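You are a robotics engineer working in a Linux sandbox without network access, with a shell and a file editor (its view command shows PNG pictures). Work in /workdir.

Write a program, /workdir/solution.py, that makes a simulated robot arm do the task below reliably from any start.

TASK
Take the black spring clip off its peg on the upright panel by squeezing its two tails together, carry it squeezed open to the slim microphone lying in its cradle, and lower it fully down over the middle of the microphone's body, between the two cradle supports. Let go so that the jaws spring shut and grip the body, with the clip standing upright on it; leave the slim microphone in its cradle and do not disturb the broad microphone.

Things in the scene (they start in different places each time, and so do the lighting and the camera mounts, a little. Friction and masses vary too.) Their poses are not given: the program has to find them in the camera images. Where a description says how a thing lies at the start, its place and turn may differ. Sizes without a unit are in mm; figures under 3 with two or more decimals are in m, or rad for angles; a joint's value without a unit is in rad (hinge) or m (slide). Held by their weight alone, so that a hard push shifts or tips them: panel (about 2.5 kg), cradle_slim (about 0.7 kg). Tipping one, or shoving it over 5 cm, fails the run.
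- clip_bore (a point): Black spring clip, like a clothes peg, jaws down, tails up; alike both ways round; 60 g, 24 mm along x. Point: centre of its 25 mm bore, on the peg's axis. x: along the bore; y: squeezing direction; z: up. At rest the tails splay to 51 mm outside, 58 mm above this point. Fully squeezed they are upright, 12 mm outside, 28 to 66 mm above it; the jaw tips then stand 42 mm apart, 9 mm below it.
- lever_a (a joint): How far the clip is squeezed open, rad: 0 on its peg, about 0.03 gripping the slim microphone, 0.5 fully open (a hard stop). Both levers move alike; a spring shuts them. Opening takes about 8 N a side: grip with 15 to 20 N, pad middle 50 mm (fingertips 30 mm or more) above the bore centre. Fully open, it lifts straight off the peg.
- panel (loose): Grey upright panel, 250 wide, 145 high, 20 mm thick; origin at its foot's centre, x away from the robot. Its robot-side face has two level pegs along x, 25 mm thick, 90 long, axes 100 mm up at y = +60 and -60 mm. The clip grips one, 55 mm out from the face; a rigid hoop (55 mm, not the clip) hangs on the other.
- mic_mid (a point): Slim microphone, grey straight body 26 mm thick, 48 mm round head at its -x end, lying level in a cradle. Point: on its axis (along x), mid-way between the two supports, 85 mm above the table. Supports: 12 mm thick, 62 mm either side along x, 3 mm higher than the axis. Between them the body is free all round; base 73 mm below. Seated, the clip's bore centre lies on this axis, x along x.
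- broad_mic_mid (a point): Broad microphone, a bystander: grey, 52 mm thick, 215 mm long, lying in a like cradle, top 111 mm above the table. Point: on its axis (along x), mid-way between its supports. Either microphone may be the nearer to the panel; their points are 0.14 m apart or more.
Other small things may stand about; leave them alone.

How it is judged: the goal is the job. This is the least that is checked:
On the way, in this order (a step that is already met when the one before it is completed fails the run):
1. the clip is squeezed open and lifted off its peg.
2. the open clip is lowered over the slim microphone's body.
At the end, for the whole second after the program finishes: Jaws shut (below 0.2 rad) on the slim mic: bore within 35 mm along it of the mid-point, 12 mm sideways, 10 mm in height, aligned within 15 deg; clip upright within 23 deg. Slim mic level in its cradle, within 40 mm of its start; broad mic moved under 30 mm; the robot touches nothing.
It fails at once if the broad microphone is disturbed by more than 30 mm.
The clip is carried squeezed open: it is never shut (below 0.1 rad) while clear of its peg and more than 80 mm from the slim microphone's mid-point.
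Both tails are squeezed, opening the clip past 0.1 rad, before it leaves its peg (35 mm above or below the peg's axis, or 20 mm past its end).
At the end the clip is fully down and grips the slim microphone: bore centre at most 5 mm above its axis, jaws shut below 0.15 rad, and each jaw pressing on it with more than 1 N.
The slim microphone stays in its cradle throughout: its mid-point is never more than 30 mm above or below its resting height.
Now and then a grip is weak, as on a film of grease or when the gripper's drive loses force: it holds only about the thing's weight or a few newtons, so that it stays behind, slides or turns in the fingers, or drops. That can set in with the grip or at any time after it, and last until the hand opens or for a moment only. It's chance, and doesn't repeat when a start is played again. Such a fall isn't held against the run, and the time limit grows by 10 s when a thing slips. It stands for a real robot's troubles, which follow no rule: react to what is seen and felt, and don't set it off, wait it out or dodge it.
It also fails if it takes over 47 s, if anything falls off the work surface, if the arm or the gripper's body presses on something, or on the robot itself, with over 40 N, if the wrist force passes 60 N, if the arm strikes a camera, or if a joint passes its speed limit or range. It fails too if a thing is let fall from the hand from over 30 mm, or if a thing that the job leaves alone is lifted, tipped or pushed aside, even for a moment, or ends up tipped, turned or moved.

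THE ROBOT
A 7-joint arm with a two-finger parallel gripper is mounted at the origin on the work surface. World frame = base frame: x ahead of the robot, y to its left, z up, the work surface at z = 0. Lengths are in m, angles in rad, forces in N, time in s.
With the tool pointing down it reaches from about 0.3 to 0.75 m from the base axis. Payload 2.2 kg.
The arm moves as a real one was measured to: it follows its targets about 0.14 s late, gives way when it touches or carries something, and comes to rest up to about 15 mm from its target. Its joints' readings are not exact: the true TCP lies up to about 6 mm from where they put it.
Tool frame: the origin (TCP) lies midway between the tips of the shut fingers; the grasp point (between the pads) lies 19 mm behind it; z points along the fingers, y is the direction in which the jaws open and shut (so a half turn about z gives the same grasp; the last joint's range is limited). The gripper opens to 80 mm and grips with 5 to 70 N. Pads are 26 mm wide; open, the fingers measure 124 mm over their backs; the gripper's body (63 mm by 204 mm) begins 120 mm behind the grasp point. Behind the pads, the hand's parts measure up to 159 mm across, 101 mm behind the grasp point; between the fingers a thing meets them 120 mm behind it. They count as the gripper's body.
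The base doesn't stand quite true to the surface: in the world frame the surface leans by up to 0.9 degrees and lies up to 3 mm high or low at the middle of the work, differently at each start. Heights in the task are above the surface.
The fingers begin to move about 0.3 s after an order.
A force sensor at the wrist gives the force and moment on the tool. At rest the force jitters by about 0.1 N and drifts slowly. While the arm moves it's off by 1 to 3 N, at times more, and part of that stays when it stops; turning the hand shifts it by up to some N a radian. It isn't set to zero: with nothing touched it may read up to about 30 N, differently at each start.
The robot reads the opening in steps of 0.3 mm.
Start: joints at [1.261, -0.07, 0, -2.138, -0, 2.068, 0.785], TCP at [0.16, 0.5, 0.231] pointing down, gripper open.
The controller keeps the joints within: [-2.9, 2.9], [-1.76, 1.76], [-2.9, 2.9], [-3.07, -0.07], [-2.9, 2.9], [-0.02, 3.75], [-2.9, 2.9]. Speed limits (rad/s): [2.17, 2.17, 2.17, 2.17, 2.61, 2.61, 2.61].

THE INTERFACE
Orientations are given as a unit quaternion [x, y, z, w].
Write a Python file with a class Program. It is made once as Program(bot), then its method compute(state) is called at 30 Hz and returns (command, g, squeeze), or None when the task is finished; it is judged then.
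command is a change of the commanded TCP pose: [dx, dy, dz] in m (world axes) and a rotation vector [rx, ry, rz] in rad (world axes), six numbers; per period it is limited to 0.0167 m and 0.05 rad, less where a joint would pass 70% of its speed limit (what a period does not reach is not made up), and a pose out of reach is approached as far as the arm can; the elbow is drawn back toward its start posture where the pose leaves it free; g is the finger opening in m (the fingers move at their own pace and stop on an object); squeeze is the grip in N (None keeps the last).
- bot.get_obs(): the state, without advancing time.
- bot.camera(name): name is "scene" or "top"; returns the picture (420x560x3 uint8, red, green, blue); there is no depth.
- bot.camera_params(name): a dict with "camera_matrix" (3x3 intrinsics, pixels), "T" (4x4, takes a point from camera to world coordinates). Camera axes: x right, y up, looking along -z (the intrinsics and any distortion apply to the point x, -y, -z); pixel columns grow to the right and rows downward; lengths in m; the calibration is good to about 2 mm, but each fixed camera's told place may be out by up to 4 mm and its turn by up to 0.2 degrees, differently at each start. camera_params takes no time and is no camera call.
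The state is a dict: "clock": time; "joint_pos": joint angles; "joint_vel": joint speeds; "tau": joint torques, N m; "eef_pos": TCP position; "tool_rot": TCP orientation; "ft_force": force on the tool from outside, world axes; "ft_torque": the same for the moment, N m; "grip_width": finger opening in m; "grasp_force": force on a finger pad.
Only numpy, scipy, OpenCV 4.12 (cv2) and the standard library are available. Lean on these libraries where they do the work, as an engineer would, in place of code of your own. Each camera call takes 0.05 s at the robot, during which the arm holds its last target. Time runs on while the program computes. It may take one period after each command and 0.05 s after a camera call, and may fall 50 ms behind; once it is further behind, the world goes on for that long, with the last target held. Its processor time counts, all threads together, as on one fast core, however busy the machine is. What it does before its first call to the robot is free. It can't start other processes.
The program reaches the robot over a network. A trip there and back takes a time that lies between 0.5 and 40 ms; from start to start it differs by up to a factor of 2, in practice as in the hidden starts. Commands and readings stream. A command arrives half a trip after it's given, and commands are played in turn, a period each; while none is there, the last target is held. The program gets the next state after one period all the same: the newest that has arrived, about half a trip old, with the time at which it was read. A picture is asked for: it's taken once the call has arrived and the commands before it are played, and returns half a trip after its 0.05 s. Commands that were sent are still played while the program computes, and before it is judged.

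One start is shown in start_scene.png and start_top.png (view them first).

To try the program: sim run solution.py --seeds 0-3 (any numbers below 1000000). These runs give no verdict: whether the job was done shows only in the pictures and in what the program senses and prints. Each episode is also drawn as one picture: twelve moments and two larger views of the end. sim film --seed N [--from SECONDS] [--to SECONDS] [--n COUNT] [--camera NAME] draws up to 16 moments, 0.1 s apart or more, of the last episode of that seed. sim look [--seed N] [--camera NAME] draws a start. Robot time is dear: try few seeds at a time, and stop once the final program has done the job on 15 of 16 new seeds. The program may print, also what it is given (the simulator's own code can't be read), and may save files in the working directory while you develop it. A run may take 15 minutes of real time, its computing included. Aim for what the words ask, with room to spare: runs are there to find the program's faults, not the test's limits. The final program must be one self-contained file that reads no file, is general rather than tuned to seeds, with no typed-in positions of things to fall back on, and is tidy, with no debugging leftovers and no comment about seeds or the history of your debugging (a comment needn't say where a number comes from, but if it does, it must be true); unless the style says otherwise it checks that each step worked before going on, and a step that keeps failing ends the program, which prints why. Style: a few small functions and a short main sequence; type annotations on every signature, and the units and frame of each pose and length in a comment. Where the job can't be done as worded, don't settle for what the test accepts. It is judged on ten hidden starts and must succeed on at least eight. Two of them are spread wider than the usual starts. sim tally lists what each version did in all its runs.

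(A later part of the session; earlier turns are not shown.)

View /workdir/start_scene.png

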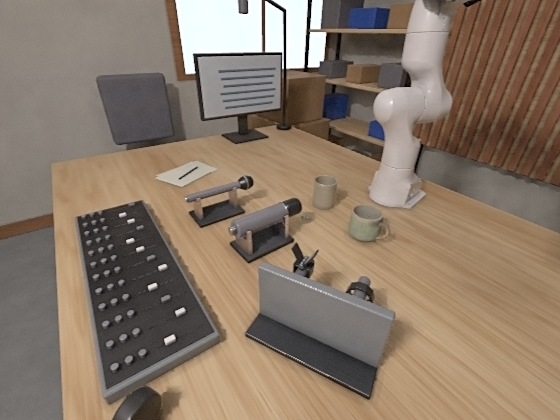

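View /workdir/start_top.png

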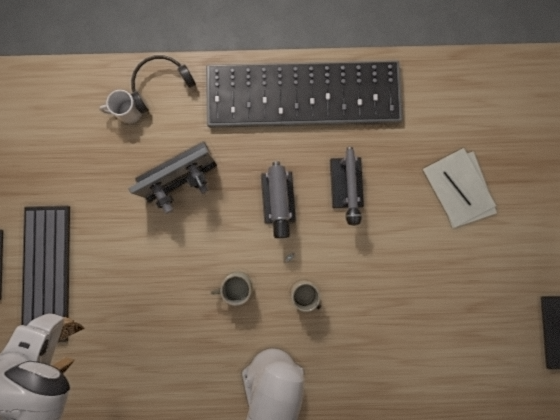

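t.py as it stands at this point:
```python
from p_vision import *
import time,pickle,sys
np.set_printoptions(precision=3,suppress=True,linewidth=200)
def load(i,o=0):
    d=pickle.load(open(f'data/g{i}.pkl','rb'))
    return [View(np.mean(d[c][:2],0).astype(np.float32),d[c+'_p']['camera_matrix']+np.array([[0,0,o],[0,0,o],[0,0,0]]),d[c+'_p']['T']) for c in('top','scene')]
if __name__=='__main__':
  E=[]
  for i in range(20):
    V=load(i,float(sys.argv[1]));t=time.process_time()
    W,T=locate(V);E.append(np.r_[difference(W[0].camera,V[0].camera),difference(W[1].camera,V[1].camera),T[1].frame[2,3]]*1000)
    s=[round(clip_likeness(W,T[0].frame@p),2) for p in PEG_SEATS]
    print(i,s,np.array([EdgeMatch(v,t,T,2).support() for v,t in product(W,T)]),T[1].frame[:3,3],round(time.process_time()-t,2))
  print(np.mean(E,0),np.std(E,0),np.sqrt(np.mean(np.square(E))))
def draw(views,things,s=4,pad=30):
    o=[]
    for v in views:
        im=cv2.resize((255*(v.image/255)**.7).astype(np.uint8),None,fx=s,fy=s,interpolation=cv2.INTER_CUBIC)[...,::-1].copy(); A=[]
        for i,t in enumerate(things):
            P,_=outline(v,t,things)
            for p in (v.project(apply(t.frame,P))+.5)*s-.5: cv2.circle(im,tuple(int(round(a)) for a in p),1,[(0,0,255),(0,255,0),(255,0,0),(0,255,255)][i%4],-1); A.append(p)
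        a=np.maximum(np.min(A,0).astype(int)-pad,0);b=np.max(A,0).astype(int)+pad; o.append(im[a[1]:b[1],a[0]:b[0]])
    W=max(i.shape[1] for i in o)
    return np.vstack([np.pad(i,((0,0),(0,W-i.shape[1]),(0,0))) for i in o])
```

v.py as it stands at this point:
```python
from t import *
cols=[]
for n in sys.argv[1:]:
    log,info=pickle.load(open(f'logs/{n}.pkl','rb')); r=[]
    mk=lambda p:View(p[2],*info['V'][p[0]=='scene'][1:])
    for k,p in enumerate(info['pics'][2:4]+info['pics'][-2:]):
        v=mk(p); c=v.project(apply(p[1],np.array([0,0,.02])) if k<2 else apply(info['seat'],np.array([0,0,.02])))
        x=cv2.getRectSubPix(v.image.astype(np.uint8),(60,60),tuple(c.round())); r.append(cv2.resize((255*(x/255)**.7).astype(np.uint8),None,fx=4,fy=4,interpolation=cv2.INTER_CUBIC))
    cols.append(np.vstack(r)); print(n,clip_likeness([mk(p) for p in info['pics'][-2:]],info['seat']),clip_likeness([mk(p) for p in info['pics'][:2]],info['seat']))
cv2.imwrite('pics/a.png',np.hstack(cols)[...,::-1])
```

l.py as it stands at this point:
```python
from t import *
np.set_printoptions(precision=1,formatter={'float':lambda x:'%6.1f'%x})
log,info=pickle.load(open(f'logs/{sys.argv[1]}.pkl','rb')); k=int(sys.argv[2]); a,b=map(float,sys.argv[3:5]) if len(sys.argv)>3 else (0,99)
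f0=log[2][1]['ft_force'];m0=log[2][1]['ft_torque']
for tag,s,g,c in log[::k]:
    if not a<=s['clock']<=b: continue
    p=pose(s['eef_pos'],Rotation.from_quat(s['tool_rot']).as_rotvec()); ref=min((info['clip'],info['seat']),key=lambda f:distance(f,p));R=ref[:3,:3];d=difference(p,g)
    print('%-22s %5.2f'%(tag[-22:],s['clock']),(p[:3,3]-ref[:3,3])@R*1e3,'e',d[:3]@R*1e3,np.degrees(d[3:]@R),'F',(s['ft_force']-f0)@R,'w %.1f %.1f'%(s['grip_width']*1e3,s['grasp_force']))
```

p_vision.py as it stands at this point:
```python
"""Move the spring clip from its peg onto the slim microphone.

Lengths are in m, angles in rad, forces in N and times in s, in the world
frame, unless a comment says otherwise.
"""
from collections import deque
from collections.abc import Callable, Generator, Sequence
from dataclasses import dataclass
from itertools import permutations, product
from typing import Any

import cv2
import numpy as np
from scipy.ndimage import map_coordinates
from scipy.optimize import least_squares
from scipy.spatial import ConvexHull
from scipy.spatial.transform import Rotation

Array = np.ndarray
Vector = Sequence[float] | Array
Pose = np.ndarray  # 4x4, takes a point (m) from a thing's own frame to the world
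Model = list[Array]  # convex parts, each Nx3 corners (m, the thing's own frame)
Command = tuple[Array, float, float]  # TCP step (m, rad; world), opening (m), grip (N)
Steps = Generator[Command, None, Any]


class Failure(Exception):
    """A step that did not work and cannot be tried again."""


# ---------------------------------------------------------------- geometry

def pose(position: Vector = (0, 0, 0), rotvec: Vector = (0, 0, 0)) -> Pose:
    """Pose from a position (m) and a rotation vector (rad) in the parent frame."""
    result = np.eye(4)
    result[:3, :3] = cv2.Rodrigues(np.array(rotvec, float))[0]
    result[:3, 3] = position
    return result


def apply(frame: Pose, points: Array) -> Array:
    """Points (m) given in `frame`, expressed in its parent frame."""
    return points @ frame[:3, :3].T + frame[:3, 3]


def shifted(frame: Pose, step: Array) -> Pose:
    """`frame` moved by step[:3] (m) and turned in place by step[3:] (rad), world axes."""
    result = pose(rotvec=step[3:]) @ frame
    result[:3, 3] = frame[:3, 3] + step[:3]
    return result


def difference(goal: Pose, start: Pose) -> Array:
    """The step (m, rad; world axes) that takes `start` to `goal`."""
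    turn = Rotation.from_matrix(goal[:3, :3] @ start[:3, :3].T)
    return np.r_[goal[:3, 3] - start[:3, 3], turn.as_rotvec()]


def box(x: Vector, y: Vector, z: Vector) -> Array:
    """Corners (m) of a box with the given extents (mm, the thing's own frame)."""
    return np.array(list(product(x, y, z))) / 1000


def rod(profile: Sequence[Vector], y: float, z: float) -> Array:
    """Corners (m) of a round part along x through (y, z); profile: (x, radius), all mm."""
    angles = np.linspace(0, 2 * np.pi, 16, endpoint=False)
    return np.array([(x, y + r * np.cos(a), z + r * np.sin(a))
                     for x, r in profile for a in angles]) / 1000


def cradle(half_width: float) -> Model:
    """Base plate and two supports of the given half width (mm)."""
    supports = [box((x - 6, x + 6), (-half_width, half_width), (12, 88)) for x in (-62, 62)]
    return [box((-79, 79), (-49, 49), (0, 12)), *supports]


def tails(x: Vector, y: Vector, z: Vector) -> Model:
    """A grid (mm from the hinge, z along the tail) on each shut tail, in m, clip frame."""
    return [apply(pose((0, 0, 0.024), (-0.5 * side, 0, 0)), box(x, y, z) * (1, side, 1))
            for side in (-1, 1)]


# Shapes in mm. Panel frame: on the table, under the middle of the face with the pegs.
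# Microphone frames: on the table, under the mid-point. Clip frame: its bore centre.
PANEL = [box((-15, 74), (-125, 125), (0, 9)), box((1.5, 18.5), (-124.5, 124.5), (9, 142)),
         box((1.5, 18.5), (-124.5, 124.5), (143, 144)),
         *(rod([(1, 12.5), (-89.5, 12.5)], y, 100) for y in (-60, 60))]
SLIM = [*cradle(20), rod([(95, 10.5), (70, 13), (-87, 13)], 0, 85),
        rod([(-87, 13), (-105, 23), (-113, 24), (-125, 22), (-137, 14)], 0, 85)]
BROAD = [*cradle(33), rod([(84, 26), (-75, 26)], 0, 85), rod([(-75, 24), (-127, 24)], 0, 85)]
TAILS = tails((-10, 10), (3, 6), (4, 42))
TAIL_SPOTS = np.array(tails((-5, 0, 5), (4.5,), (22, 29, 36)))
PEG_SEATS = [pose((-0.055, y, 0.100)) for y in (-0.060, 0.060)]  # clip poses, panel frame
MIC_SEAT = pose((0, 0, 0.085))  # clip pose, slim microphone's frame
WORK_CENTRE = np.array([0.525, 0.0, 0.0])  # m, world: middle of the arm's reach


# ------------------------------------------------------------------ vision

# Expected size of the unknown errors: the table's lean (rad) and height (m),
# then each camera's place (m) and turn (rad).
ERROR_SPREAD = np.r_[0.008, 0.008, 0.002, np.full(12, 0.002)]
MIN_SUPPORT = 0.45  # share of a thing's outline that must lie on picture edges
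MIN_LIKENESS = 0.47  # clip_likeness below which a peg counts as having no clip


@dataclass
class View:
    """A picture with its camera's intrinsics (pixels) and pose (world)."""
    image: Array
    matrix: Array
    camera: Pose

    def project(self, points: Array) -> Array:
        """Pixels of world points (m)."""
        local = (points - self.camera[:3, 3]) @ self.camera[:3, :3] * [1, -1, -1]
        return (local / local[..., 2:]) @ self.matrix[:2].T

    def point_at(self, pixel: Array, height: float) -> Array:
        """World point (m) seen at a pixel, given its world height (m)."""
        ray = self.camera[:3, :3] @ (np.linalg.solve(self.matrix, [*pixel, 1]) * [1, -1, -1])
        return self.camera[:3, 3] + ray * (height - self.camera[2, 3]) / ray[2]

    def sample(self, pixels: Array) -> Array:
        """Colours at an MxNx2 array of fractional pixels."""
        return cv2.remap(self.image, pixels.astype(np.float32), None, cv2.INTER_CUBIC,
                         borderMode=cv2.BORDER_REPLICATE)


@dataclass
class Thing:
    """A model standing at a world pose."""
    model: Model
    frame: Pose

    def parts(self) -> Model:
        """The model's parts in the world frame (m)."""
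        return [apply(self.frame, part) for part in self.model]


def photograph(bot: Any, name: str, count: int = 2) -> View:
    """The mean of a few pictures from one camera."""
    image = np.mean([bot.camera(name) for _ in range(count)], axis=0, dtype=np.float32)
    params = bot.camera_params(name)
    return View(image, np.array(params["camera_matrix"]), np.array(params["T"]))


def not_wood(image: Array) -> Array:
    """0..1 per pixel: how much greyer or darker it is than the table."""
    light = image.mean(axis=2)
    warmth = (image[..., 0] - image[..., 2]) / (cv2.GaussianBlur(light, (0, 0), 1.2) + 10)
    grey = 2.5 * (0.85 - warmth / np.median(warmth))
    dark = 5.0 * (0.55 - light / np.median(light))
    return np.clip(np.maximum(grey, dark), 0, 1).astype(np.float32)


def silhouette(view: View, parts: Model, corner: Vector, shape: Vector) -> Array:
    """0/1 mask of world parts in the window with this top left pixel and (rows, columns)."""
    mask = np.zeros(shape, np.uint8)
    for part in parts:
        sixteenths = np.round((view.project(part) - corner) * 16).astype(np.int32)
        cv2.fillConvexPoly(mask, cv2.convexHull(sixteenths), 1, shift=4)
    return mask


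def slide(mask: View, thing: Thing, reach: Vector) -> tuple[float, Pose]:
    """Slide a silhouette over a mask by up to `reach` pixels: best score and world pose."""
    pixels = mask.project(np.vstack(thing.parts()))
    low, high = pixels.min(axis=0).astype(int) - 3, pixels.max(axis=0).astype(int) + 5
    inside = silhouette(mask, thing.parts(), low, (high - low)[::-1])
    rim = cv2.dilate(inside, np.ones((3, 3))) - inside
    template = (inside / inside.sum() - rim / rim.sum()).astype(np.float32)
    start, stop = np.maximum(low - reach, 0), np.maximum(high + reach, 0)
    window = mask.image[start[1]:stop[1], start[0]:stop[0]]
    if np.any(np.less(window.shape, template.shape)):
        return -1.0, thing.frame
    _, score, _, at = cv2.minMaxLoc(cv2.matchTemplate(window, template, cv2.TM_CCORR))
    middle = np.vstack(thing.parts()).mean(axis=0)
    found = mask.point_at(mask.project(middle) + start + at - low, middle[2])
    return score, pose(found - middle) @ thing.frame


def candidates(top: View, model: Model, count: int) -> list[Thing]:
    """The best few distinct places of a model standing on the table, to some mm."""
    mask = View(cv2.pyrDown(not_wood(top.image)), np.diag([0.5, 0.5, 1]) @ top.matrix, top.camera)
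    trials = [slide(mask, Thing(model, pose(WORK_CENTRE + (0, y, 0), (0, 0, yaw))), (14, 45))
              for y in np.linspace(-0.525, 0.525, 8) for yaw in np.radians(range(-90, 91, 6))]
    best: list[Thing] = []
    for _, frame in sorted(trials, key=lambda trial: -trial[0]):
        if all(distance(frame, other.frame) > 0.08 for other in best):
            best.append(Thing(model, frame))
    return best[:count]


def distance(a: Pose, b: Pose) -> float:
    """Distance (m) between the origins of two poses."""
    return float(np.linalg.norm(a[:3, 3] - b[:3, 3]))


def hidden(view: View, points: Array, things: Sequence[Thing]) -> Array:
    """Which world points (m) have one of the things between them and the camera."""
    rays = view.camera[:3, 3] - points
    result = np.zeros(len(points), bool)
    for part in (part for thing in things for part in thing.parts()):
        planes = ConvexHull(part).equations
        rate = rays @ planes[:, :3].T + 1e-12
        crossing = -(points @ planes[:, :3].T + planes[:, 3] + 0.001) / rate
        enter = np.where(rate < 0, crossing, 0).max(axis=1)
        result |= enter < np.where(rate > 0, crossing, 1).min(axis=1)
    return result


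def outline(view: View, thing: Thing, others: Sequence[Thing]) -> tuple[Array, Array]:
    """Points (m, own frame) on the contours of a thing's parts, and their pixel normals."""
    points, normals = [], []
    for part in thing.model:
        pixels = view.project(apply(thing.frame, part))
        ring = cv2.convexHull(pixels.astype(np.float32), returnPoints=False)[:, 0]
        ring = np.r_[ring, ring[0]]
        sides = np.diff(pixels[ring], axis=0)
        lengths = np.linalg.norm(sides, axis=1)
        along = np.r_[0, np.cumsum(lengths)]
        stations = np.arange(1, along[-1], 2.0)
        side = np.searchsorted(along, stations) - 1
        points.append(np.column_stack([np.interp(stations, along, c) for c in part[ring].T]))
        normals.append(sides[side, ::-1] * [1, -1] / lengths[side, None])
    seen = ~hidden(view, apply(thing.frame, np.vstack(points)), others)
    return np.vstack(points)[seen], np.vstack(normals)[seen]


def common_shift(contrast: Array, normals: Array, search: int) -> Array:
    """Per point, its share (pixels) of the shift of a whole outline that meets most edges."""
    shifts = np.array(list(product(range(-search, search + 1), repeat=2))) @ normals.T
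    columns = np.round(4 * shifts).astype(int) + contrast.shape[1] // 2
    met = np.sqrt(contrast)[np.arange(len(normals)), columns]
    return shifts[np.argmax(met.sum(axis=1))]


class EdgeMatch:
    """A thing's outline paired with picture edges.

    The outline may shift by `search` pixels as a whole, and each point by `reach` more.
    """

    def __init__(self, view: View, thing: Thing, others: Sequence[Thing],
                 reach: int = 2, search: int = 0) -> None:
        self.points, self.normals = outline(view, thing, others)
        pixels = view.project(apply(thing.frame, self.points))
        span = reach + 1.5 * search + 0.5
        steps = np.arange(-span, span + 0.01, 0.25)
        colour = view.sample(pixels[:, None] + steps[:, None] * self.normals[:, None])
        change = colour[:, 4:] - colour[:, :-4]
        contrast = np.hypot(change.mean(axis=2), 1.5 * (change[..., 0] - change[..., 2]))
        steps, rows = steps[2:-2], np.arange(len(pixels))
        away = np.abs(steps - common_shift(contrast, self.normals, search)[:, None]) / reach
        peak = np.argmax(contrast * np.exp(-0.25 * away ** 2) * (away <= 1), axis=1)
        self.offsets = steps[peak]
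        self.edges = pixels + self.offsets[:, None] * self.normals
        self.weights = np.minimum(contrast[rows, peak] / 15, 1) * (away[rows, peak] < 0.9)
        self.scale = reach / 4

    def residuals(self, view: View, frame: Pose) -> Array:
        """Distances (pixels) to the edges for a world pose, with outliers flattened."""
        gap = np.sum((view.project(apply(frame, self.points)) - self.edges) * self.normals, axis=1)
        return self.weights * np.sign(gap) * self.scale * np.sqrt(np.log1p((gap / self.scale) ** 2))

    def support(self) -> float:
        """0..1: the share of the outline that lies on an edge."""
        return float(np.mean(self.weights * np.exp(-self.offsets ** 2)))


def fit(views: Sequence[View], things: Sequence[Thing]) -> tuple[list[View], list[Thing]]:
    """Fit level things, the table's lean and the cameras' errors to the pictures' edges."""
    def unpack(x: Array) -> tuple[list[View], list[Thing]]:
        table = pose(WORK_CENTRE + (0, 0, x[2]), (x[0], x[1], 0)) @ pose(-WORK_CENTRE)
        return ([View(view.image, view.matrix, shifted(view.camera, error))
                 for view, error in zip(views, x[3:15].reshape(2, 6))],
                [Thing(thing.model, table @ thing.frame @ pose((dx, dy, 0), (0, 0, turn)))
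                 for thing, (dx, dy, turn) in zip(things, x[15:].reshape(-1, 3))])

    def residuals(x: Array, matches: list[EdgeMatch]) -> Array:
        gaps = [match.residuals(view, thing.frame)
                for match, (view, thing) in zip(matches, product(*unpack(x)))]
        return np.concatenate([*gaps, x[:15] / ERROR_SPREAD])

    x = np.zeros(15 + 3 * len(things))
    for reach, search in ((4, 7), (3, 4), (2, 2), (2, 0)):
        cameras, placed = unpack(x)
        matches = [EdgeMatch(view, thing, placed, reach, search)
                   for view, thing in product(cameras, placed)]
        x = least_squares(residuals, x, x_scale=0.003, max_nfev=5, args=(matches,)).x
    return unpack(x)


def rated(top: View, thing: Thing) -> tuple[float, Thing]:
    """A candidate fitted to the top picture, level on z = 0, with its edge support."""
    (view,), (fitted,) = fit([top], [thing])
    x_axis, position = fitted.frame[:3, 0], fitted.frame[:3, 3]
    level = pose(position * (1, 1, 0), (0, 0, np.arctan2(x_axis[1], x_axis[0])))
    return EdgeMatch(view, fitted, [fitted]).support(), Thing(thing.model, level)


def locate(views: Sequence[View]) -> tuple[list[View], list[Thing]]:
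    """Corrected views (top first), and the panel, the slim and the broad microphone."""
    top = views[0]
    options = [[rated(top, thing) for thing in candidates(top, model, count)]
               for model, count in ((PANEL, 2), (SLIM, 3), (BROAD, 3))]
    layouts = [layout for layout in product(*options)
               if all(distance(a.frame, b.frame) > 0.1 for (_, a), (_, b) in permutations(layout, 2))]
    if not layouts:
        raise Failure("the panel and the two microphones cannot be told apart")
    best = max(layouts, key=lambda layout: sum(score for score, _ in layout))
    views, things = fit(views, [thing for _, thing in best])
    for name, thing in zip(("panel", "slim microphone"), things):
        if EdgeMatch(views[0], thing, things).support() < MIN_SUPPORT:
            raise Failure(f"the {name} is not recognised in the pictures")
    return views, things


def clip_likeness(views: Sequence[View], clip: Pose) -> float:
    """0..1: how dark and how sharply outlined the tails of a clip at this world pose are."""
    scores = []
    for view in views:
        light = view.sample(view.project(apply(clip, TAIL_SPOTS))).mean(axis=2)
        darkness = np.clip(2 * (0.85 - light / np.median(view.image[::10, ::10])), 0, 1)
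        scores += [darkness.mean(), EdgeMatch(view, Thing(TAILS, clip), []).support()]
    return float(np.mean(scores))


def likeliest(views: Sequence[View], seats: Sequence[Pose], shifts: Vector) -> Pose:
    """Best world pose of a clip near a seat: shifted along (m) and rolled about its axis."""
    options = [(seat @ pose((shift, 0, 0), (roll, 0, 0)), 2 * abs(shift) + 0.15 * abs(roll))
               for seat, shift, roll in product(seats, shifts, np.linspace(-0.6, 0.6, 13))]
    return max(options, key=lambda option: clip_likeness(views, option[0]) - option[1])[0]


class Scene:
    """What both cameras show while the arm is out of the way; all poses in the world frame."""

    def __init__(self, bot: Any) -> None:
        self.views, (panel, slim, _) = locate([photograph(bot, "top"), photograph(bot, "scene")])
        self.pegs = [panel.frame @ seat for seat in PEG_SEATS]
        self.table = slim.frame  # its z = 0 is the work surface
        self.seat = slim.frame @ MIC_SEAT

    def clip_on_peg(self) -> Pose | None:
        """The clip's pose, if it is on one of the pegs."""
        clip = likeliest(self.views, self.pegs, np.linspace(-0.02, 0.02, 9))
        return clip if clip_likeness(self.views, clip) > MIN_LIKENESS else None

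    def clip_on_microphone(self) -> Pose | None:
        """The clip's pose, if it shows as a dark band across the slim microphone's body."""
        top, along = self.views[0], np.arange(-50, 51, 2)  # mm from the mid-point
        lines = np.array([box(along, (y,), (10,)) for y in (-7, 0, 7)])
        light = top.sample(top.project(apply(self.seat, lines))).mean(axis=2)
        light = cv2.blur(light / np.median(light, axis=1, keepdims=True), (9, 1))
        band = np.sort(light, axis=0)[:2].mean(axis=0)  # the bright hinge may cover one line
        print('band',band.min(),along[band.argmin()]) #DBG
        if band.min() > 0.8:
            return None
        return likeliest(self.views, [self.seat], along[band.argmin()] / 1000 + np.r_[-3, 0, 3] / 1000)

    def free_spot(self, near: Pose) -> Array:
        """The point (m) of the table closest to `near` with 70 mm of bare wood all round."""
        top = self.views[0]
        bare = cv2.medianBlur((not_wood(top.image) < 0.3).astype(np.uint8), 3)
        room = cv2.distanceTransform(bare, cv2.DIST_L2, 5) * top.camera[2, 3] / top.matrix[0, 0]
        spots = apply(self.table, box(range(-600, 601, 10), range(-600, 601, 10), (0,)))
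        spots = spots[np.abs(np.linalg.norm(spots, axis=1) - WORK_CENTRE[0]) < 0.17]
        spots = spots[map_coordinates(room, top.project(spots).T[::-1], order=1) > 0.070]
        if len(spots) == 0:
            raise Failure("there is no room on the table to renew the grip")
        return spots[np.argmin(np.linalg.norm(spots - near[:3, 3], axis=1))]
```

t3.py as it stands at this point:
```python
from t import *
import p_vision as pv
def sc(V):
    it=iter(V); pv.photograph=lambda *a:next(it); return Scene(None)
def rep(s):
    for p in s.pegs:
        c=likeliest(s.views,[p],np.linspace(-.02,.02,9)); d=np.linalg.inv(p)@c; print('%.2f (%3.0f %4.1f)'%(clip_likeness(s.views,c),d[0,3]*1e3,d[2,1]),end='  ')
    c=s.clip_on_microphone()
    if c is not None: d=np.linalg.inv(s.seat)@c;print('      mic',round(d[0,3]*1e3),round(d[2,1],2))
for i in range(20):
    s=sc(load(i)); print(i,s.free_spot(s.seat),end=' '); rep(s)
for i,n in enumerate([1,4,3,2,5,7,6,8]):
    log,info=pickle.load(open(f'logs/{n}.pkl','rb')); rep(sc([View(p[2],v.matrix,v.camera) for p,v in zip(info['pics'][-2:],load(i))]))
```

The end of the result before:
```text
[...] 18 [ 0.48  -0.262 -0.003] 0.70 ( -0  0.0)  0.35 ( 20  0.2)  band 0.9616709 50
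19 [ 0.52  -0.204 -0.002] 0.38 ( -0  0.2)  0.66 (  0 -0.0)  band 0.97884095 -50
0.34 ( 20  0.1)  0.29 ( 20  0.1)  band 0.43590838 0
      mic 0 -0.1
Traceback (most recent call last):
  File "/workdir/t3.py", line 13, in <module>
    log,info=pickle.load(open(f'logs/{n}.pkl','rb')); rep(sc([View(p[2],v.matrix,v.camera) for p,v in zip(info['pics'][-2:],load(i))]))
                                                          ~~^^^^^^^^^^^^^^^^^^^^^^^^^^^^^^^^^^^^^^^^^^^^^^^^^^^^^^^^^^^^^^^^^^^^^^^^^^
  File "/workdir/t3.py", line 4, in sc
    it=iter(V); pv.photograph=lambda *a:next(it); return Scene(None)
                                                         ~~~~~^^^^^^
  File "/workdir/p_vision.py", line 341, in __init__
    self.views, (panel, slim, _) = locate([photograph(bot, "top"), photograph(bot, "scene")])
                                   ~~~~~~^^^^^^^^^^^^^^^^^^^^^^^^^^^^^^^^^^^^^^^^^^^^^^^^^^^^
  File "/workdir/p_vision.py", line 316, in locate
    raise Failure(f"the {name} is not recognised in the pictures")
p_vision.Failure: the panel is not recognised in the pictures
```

```bash
cd /workdir; python3 - <<'E'
s=open('p_vision.py').read()
s=s.replace("""        scores += [darkness.mean(), EdgeMatch(view, Thing(TAILS, clip), []).support()]
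""","""        sharpness = EdgeMatch(view, Thing(TAILS, clip), []).support()
        scores.append(sharpness * (1 + darkness.mean()) / 2)
""")
open('p_vision.py','w').write(s)
t=open('t3.py').read()
t=t[:t.index('for i,n in')]+'''for i,n in enumerate([1,4,3,2,5,7,6,8]):
    log,info=pickle.load(open(f'logs/{n}.pkl','rb')); s=sc(load(i))
    for p,v in zip(info['pics'][-2:],s.views): v.image=p[2]
    rep(s)
'''
open('t3.py','w').write(t)
E
OMP_NUM_THREADS=1 python3 t3.py
```

```text
0 [0.527 0.072 0.002] 0.65 (  0 -0.0)  0.29 (-10  0.3)  band 0.98390853 46
1 [ 0.558 -0.414 -0.002] 0.38 ( -5  0.2)  0.65 (  0 -0.0)  band 0.8844869 -50
2 [ 0.566 -0.119 -0.001] 0.29 ( -5  0.1)  0.58 (  0  0.0)  band 0.96369636 -50
3 [ 0.52   0.082 -0.001] 0.25 ( -5  0.1)  0.50 (  0 -0.0)  band 0.9673339 50
4 [0.549 0.006 0.   ] 0.69 ( -0 -0.0)  0.28 ( -5  0.3)  band 0.9773512 46
5 [ 0.557 -0.007 -0.001] 0.27 ( -5  0.2)  0.51 (  0 -0.0)  band 0.98092645 -50
6 [ 0.53  -0.119  0.001] 0.32 (-10  0.1)  0.57 (  0 -0.0)  band 0.9514849 42
7 [ 0.588 -0.22  -0.002] 0.66 (  0 -0.0)  0.29 ( -0  0.4)  band 0.9847295 -20
8 [ 0.657 -0.068 -0.001] 0.66 ( -0  0.0)  0.29 (  0  0.2)  band 0.9564266 40
9 [ 0.519 -0.452  0.   ] 0.56 ( -0 -0.0)  0.28 ( -5  0.3)  band 0.9479898 -48
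10 [ 0.548 -0.317 -0.001] 0.68 ( -0  0.0)  0.25 ( -5  0.2)  band 0.9702778 32
11 [ 0.617 -0.115 -0.001] 0.49 (  0  0.0)  0.30 ( -5  0.3)  band 0.9855633 36
12 [ 0.429 -0.259 -0.   ] 0.69 (  0 -0.0)  0.26 (  0  0.4)  band 0.93454933 26
13 [0.568 0.026 0.   ] 0.30 (  0  0.3)  0.54 (  0  0.0)  band 0.9751998 -38
14 [ 0.389 -0.466 -0.008] 0.66 (  0 -0.0)  0.25 (  0  0.3)  band 0.9702443 -46
15 [ 0.476 -0.394  0.   ] 0.24 ( 15 -0.0)  0.51 (  0 -0.0)  band 0.97503 -26
16 [ 0.538 -0.017 -0.001] 0.67 (  0 -0.0)  0.26 ( -5  0.3)  band 0.97335994 50
17 [ 0.367 -0.136 -0.002] 0.54 (  0  0.0)  0.33 ( -5  0.2)  band 0.97180235 -46
18 [ 0.48  -0.262 -0.003] 0.56 ( -0  0.0)  0.21 ( -5  0.3)  band 0.9616709 50
19 [ 0.52  -0.204 -0.002] 0.28 ( -0  0.2)  0.55 (  0 -0.0)  band 0.97884095 -50
0.24 (  0 -0.1)  0.18 ( 20 -0.0)  band 0.44819403 0
      mic 0 -0.1
0.35 ( -5  0.2)  0.13 (  5 -0.0)  band 0.40718547 6
      mic 6 -0.1
0.14 (  5  0.0)  0.17 ( 20  0.1)  band 0.39455563 -2
      mic 1 0.48
0.21 (  0  0.1)  0.29 (-15  0.3)  band 0.5803175 42
      mic 42 0.1
0.17 ( 10 -0.1)  0.26 ( -5  0.3)  band 0.46239477 6
      mic 6 -0.1
0.25 ( -5  0.2)  0.18 ( -5 -0.0)  band 0.27694917 4
      mic 1 -0.1
0.33 (-10  0.1)  0.20 ( 10 -0.0)  band 0.6049402 2
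      mic -1 -0.0
0.17 ( -5  0.1)  0.29 ( -0  0.4)  band 0.5238635 0
      mic 3 -0.1
```

```bash
cd /workdir; python3 - <<'E'
s=open('p_vision.py').read()
s=s.replace("MIN_LIKENESS = 0.47","MIN_LIKENESS = 0.39")
a=s.index("        top, along = self.views[0]"); b=s.index("    def free_spot")
s=s[:a]+'''        top, along = self.views[0], np.arange(-62, 63, 2)  # mm from the mid-point
        lines = np.array([box(along, (y,), (10,)) for y in (-7, 0, 7)])
        light = top.sample(top.project(apply(self.seat, lines))).mean(axis=2)
        wide, narrow = cv2.blur(light, (9, 1)), cv2.blur(light, (3, 1))
        ratio = wide[:, 10:-10] / np.minimum(narrow[:, :-20], narrow[:, 20:])  # to 20 mm aside
        band = np.sort(ratio, axis=0)[:2].mean(axis=0)  # the bright hinge may cover one line
        print('band',band.min(),along[10+band.argmin()]) #DBG
        if band.min() > 0.85:
            return None
        return likeliest(self.views, [self.seat], (along[10 + band.argmin()] + np.r_[-3, 0, 3]) / 1000)

'''+s[b:]
open('p_vision.py','w').write(s)
E
OMP_NUM_THREADS=1 python3 t3.py | grep -o 'band.*\|mic.*' | paste -sd' '
(cat p_vision.py p_motion.py p_log.py; echo 'is_seated=lambda *a:True') > probe.py; sim run probe.py --seeds 20-27
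```

```text
band 0.99213576 12 band 0.97944224 32 band 0.99070543 -8 band 0.9615594 -6 band 0.98482394 2 band 0.9870302 -20 band 0.9893303 -2 band 0.9829135 -14 band 0.99093807 28 band 0.99081105 20 band 0.9924761 28 band 0.9899609 -12 band 0.9276833 28 band 0.9849895 24 band 0.99487174 -32 band 0.98164904 -20 band 0.99459696 0 band 0.9821906 12 band 0.9914689 2 band 0.9816096 -8 band 0.50098205 -2 mic 1 -0.1 band 0.4333426 6 mic 6 -0.1 band 0.41077703 0 mic -3 -0.3 band 0.6632185 42 mic 42 0.1 band 0.5661632 10 mic 7 -0.1 band 0.31480986 2 mic 2 -0.1 band 0.6377744 0 mic 0 -0.0 band 0.64493966 0 mic 3 -0.1
seed 20: ran (22.23 s, 2.43 s of it while the program computed)
  peaks (forces smoothed over 0.04 s; joint_speed as a share of its limit): {'wrist_N': 6.54, 'joint_speed': 0.32}
  printed:
    stop 0.0 0.043258709216172364 0.045509268915734445
    band 0.76422155 6
    final [ 0.003 -0.     0.    -0.1    0.006 -0.001] mic moved 0.0007850229821663499
    The clip stands on the slim microphone.
    logs/10.pkl
seed 21: ran (22.22 s, 2.29 s of it while the program computed)
  peaks (forces smoothed over 0.04 s; joint_speed as a share of its limit): {'wrist_N': 5.6, 'joint_speed': 0.33}
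  printed:
    stop 0.0 0.04443797115757325 0.04622505654742357
    band 0.7587744 -2
    final [ 0.001 -0.    -0.    -0.194  0.05   0.001] mic moved 0.0007750394337601069
    The clip stands on the slim microphone.
    logs/12.pkl
seed 22: ran (22.01 s, 2.06 s of it while the program computed)
  peaks (forces smoothed over 0.04 s; joint_speed as a share of its limit): {'wrist_N': 7.24, 'joint_speed': 0.34}
  printed:
    stop 0.0 0.04301160872500157 0.0443437829314025
    band 0.44041687 4
    final [ 0.001 -0.    -0.    -0.088  0.048  0.   ] mic moved 0.00018010594970102955
    The clip stands on the slim microphone.
    logs/11.pkl
seed 23: ran (22.06 s, 2.38 s of it while the program computed)
  peaks (forces smoothed over 0.04 s; joint_speed as a share of its limit): {'wrist_N': 7.32, 'joint_speed': 0.35}
  printed:
    stop 0.0 0.042174946853879486 0.04446217648066424
    band 0.68773365 0
    final [ 0.     0.     0.    -0.185  0.075 -0.001] mic moved 0.0014382965527867165
    The clip stands on the slim microphone.
    logs/9.pkl
seed 24: ran (22.71 s, 2.22 s of it while the program computed)
  peaks (forces smoothed over 0.04 s; joint_speed as a share of its limit): {'wrist_N': 6.81, 'joint_speed': 0.44}
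  printed:
    stop 0.0 0.04020967645365867 0.03817279416738653
    band 0.54958475 6
    final [ 0.005  0.002  0.    -0.091 -0.041 -0.001] mic moved 0.00040072362098469907
    The clip stands on the slim microphone.
    logs/15.pkl
seed 25: ran (22.67 s, 2.23 s of it while the program computed)
  peaks (forces smoothed over 0.04 s; joint_speed as a share of its limit): {'wrist_N': 6.53, 'joint_speed': 0.37}
  printed:
    stop 0.0 0.04274182126733513 0.04385261174323962
    band 0.8254733 -18
    final [-0.02   0.005  0.     0.     0.     0.   ] mic moved 0.0006701416207293213
    The clip stands on the slim microphone.
    logs/13.pkl
seed 26: ran (20.51 s, 2.35 s of it while the program computed)
  peaks (forces smoothed over 0.04 s; joint_speed as a share of its limit): {'wrist_N': 4.74, 'joint_speed': 0.27}
  printed:
    stop 0.0 0.04049222232594173 0.0411436513388729
    band 0.58159804 2
    final [ 0.002  0.    -0.    -0.098 -0.018  0.   ] mic moved 0.0009474812525212318
    The clip stands on the slim microphone.
    logs/14.pkl
seed 27: ran (23.07 s, 2.43 s of it while the program computed)
  peaks (forces smoothed over 0.04 s; joint_speed as a share of its limit): {'wrist_N': 6.95, 'joint_speed': 0.43}
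  printed:
    stop 0.0 0.04391776410822107 0.04432750825625365
    band 0.6657109 -2
    final [ 0.001 -0.     0.    -0.182  0.082 -0.001] mic moved 0.0008350494019275078
    The clip stands on the slim microphone.
    logs/16.pkl
seed 20 drawn, picture: /workdir/pics/film_37_20.png
seed 21 drawn, picture: /workdir/pics/film_37_21.png
seed 22 drawn, picture: /workdir/pics/film_37_22.png
seed 23 drawn, picture: /workdir/pics/film_37_23.png
seed 24 drawn, picture: /workdir/pics/film_37_24.png
seed 25 drawn, picture: /workdir/pics/film_37_25.png
seed 26 drawn, picture: /workdir/pics/film_37_26.png
seed 27 drawn, picture: /workdir/pics/film_37_27.png
8 run
```

```bash
cd /workdir; cat > v.py <<'E'
from t import *
cols=[]
for n in sys.argv[1:]:
    log,info=pickle.load(open(f'logs/{n}.pkl','rb')); r=[]
    for k in (0,1):
        v=View(info['pics'][k-2][2],*info['V'][k][1:]); c=v.project(apply(info['seat'],np.array([0,0,.025]))).round()
        b=info['V'][k][0]; d=np.clip(128+2*(v.image*np.median(b)/np.median(v.image)-b),0,255)
        for j,im in enumerate((255*(v.image/255)**.7,d)):
            x=cv2.resize(cv2.getRectSubPix(im.astype(np.uint8),(47,47),tuple(c)),None,fx=5,fy=5,interpolation=cv2.INTER_CUBIC)
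            if j:
                for p in (v.project(apply(info['seat'],outline(v,Thing(TAILS,info['seat']),[])[0]))-c+23.5)*5: cv2.circle(x,tuple(int(a) for a in p),1,(255,0,0),-1)
            r.append(x)
    cols.append(np.vstack(r))
cv2.imwrite('pics/a.png',np.hstack(cols)[...,::-1])
E
python3 v.py 10 12 11 9 15 13 14 16; python3 l.py 12 3 11.5 16
```

View /workdir/pics/a.png

```text
nto/attempt/carry/move 11.58 [  -5.1   36.9  128.2] e [  -4.5   21.1    0.2] [   0.4   -0.1    0.1] F [  -0.1    0.4   -0.7] w 10.2 19.6
nto/attempt/carry/move 11.68 [  -5.1   23.5  128.1] e [  -4.8   16.4    0.2] [   0.4   -0.1    0.1] F [   0.2   -0.2   -0.7] w 10.2 19.6
nto/attempt/carry/move 11.78 [  -5.3   13.2  128.1] e [  -5.2   11.4    0.3] [   0.4   -0.2    0.1] F [   0.5   -0.6   -0.3] w 10.2 19.6
nto/attempt/carry/move 11.88 [  -5.5    5.8  128.1] e [  -5.5    5.8    0.3] [   0.4   -0.2    0.0] F [  -0.1   -0.4   -0.9] w 10.2 19.6
nto/attempt/carry/move 11.98 [  -5.6    1.3  128.2] e [  -5.6    1.3    3.6] [   0.4   -0.3    0.0] F [   0.0   -0.7   -0.7] w 10.2 19.6
nto/attempt/carry/move 12.08 [  -5.4   -0.1  128.4] e [  -5.4   -0.1   12.4] [   0.3   -0.3    0.0] F [   0.2   -0.1   -0.6] w 10.2 19.6
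nto/attempt/carry/move 12.18 [  -4.3    0.3  127.1] e [  -4.3    0.3   22.2] [   0.3   -0.6    0.1] F [   0.1    0.3    0.2] w 10.2 19.6
nto/attempt/carry/move 12.28 [  -3.4    0.7  121.0] e [  -3.4    0.7   25.9] [   0.1   -0.7    0.2] F [  -0.1   -0.2    0.3] w 10.2 19.6
nto/attempt/carry/move 12.38 [  -3.1    0.5  110.9] e [  -3.1    0.5   21.1] [  -0.1   -0.6    0.2] F [   0.5    0.1   -0.6] w 10.2 19.6
ttempt/touch_down/hold 12.48 [  -3.2   -0.4  100.7] e [  -3.2   -0.4   11.2] [  -0.4   -0.3    0.2] F [   0.1    0.3   -1.2] w 10.2 19.6
ttempt/touch_down/hold 12.58 [  -3.1   -1.3   94.2] e [  -3.1   -1.3    4.7] [  -0.6    0.0    0.3] F [   0.5   -0.2   -1.0] w 10.2 19.6
ttempt/touch_down/hold 12.68 [  -2.9   -2.0   91.6] e [  -2.9   -2.0    2.2] [  -0.7    0.1    0.3] F [  -0.2    0.1   -0.9] w 10.2 19.6
nto/attempt/touch_down 12.78 [  -2.8   -2.5   91.5] e [  -2.8   -2.5    5.1] [  -0.8    0.1    0.3] F [   0.1    0.4   -0.6] w 10.2 19.6
nto/attempt/touch_down 12.88 [  -2.3   -2.9   91.7] e [  -2.3   -2.9    8.2] [  -0.8    0.0    0.3] F [  -0.1   -0.2   -0.5] w 10.2 19.6
nto/attempt/touch_down 12.98 [  -1.5   -2.9   91.2] e [  -1.5   -2.9   10.8] [  -0.7   -0.1    0.2] F [   0.1   -0.0   -0.3] w 10.2 19.6
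nto/attempt/touch_down 13.08 [  -0.6   -2.5   89.5] e [  -0.6   -2.5   12.1] [  -0.6   -0.1    0.2] F [   0.5    0.1   -0.2] w 10.2 19.6
nto/attempt/touch_down 13.18 [   0.1   -2.1   86.7] e [   0.1   -2.1   12.3] [  -0.5   -0.1    0.2] F [   0.3   -0.1   -0.7] w 10.2 19.6
nto/attempt/touch_down 13.28 [   0.5   -1.7   83.3] e [   0.5   -1.7   11.8] [  -0.4   -0.0    0.2] F [  -0.1   -0.1   -0.3] w 10.2 19.6
nto/attempt/touch_down 13.38 [   0.7   -1.4   79.8] e [   0.7   -1.4   11.3] [  -0.4    0.0    0.1] F [   0.3    0.3   -0.7] w 10.2 19.6
nto/attempt/touch_down 13.48 [   0.7   -1.1   76.5] e [   0.7   -1.1   11.1] [  -0.3    0.0    0.1] F [   0.2    0.0   -0.9] w 10.2 19.6
nto/attempt/touch_down 13.58 [   0.7   -0.9   73.4] e [   0.7   -0.9   11.0] [  -0.2    0.0    0.1] F [   0.7   -0.0   -0.3] w 10.2 19.6
nto/attempt/touch_down 13.68 [   0.6   -0.7   70.5] e [   0.6   -0.7   11.1] [  -0.2    0.0    0.1] F [   0.3   -0.0   -0.7] w 10.2 19.6
nto/attempt/touch_down 13.78 [   0.4   -0.6   67.6] e [   0.4   -0.6   11.2] [  -0.1    0.0    0.0] F [   0.2   -0.5   -0.6] w 10.2 19.6
nto/attempt/touch_down 13.88 [   0.3   -0.4   64.7] e [   0.3   -0.4   11.3] [  -0.1    0.0    0.0] F [   0.5   -0.2   -0.4] w 10.2 19.6
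nto/attempt/touch_down 13.98 [   0.2   -0.3   61.8] e [   0.2   -0.3   11.3] [  -0.1    0.0    0.0] F [   0.7    0.2   -0.5] w 10.2 19.6
nto/attempt/touch_down 14.08 [   0.1   -0.2   58.8] e [   0.1   -0.2   11.4] [  -0.1    0.0    0.0] F [   0.5   -0.2   -0.5] w 10.2 19.6
nto/attempt/touch_down 14.18 [   0.1   -0.2   55.8] e [   0.1   -0.2   11.4] [  -0.0    0.0    0.0] F [   0.7    0.3   -0.2] w 10.2 19.6
nto/attempt/touch_down 14.28 [   0.0   -0.1   52.8] e [   0.0   -0.1   11.4] [  -0.0    0.0    0.0] F [  -0.1    0.3   -0.5] w 10.2 19.6
nto/attempt/touch_down 14.38 [   0.0   -0.1   49.8] e [   0.0   -0.1   11.4] [  -0.0    0.0    0.0] F [   0.2    0.0   -0.6] w 10.2 19.6
nto/attempt/touch_down 14.48 [   0.0   -0.1   46.8] e [   0.0   -0.1   11.4] [  -0.0    0.0    0.0] F [   0.5    0.5   -0.7] w 10.2 19.6
ttempt/touch_down/hold 14.58 [   0.8    0.0   46.2] e [   0.8    0.0   11.8] [  -0.0   -0.1    0.0] F [  -0.9    0.3    4.0] w 10.2 19.7
ttempt/touch_down/hold 14.68 [   1.1    0.1   46.2] e [   1.1    0.1   11.8] [   0.0   -0.2    0.0] F [  -0.8    0.2    3.3] w 10.2 19.7
ttempt/touch_down/hold 14.78 [   1.1    0.1   46.2] e [   1.1    0.1   11.8] [   0.0   -0.2    0.0] F [  -0.6    0.2    3.3] w 10.2 19.7
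ithdraw/open_hand/hold 14.88 [   1.1    0.1   46.2] e [   1.1    0.1   11.8] [   0.0   -0.2    0.0] F [  -0.7    0.1    3.2] w 10.2 19.7
ithdraw/open_hand/hold 14.98 [   1.1    0.1   46.2] e [   1.1    0.1   11.8] [   0.0   -0.2    0.0] F [  -0.8   -0.0    3.2] w 10.2 19.7
ithdraw/open_hand/hold 15.08 [   1.1    0.1   46.2] e [   1.1    0.1   11.8] [   0.0   -0.2    0.0] F [  -0.9    0.1    3.2] w 10.2 19.7
ithdraw/open_hand/hold 15.18 [   1.0    0.1   45.9] e [   1.0    0.1   11.5] [   0.0   -0.2    0.0] F [   0.2   -0.0   -0.0] w 13.6 6.0
ithdraw/open_hand/hold 15.28 [   1.2    0.1   44.7] e [   1.2    0.1   10.3] [   0.0   -0.2    0.0] F [   0.6    0.1    0.4] w 22.7 4.3
ithdraw/open_hand/hold 15.38 [   0.6    0.1   43.2] e [   0.6    0.1    8.7] [   0.0   -0.1    0.0] F [   0.5   -0.1   -0.7] w 32.4 3.5
ithdraw/open_hand/hold 15.48 [   0.1   -0.0   41.4] e [   0.1   -0.0    7.0] [   0.0   -0.0    0.0] F [   0.4   -0.1   -0.8] w 42.6 2.7
ithdraw/open_hand/hold 15.58 [  -0.3   -0.1   40.1] e [  -0.3   -0.1    5.7] [   0.0    0.1   -0.0] F [   0.4    0.0   -0.2] w 52.5 0.0
ithdraw/open_hand/hold 15.68 [   0.0   -0.1   40.1] e [   0.0   -0.1    5.7] [   0.0    0.0    0.0] F [   0.5    0.2    0.1] w 62.5 0.0
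ithdraw/open_hand/hold 15.78 [   0.2   -0.0   40.2] e [   0.2   -0.0    5.7] [   0.0    0.0    0.0] F [   0.5    0.2    0.3] w 72.4 0.0
withdraw/move          15.88 [   0.2   -0.0   40.2] e [   0.2   -0.0    4.7] [   0.0    0.0    0.0] F [   0.5   -0.1    0.3] w 79.0 0.0
withdraw/move          15.98 [   0.2    0.0   40.2] e [   0.2    0.0   -0.5] [   0.0    0.0    0.0] F [   0.3   -0.2    0.2] w 79.8 0.0
```

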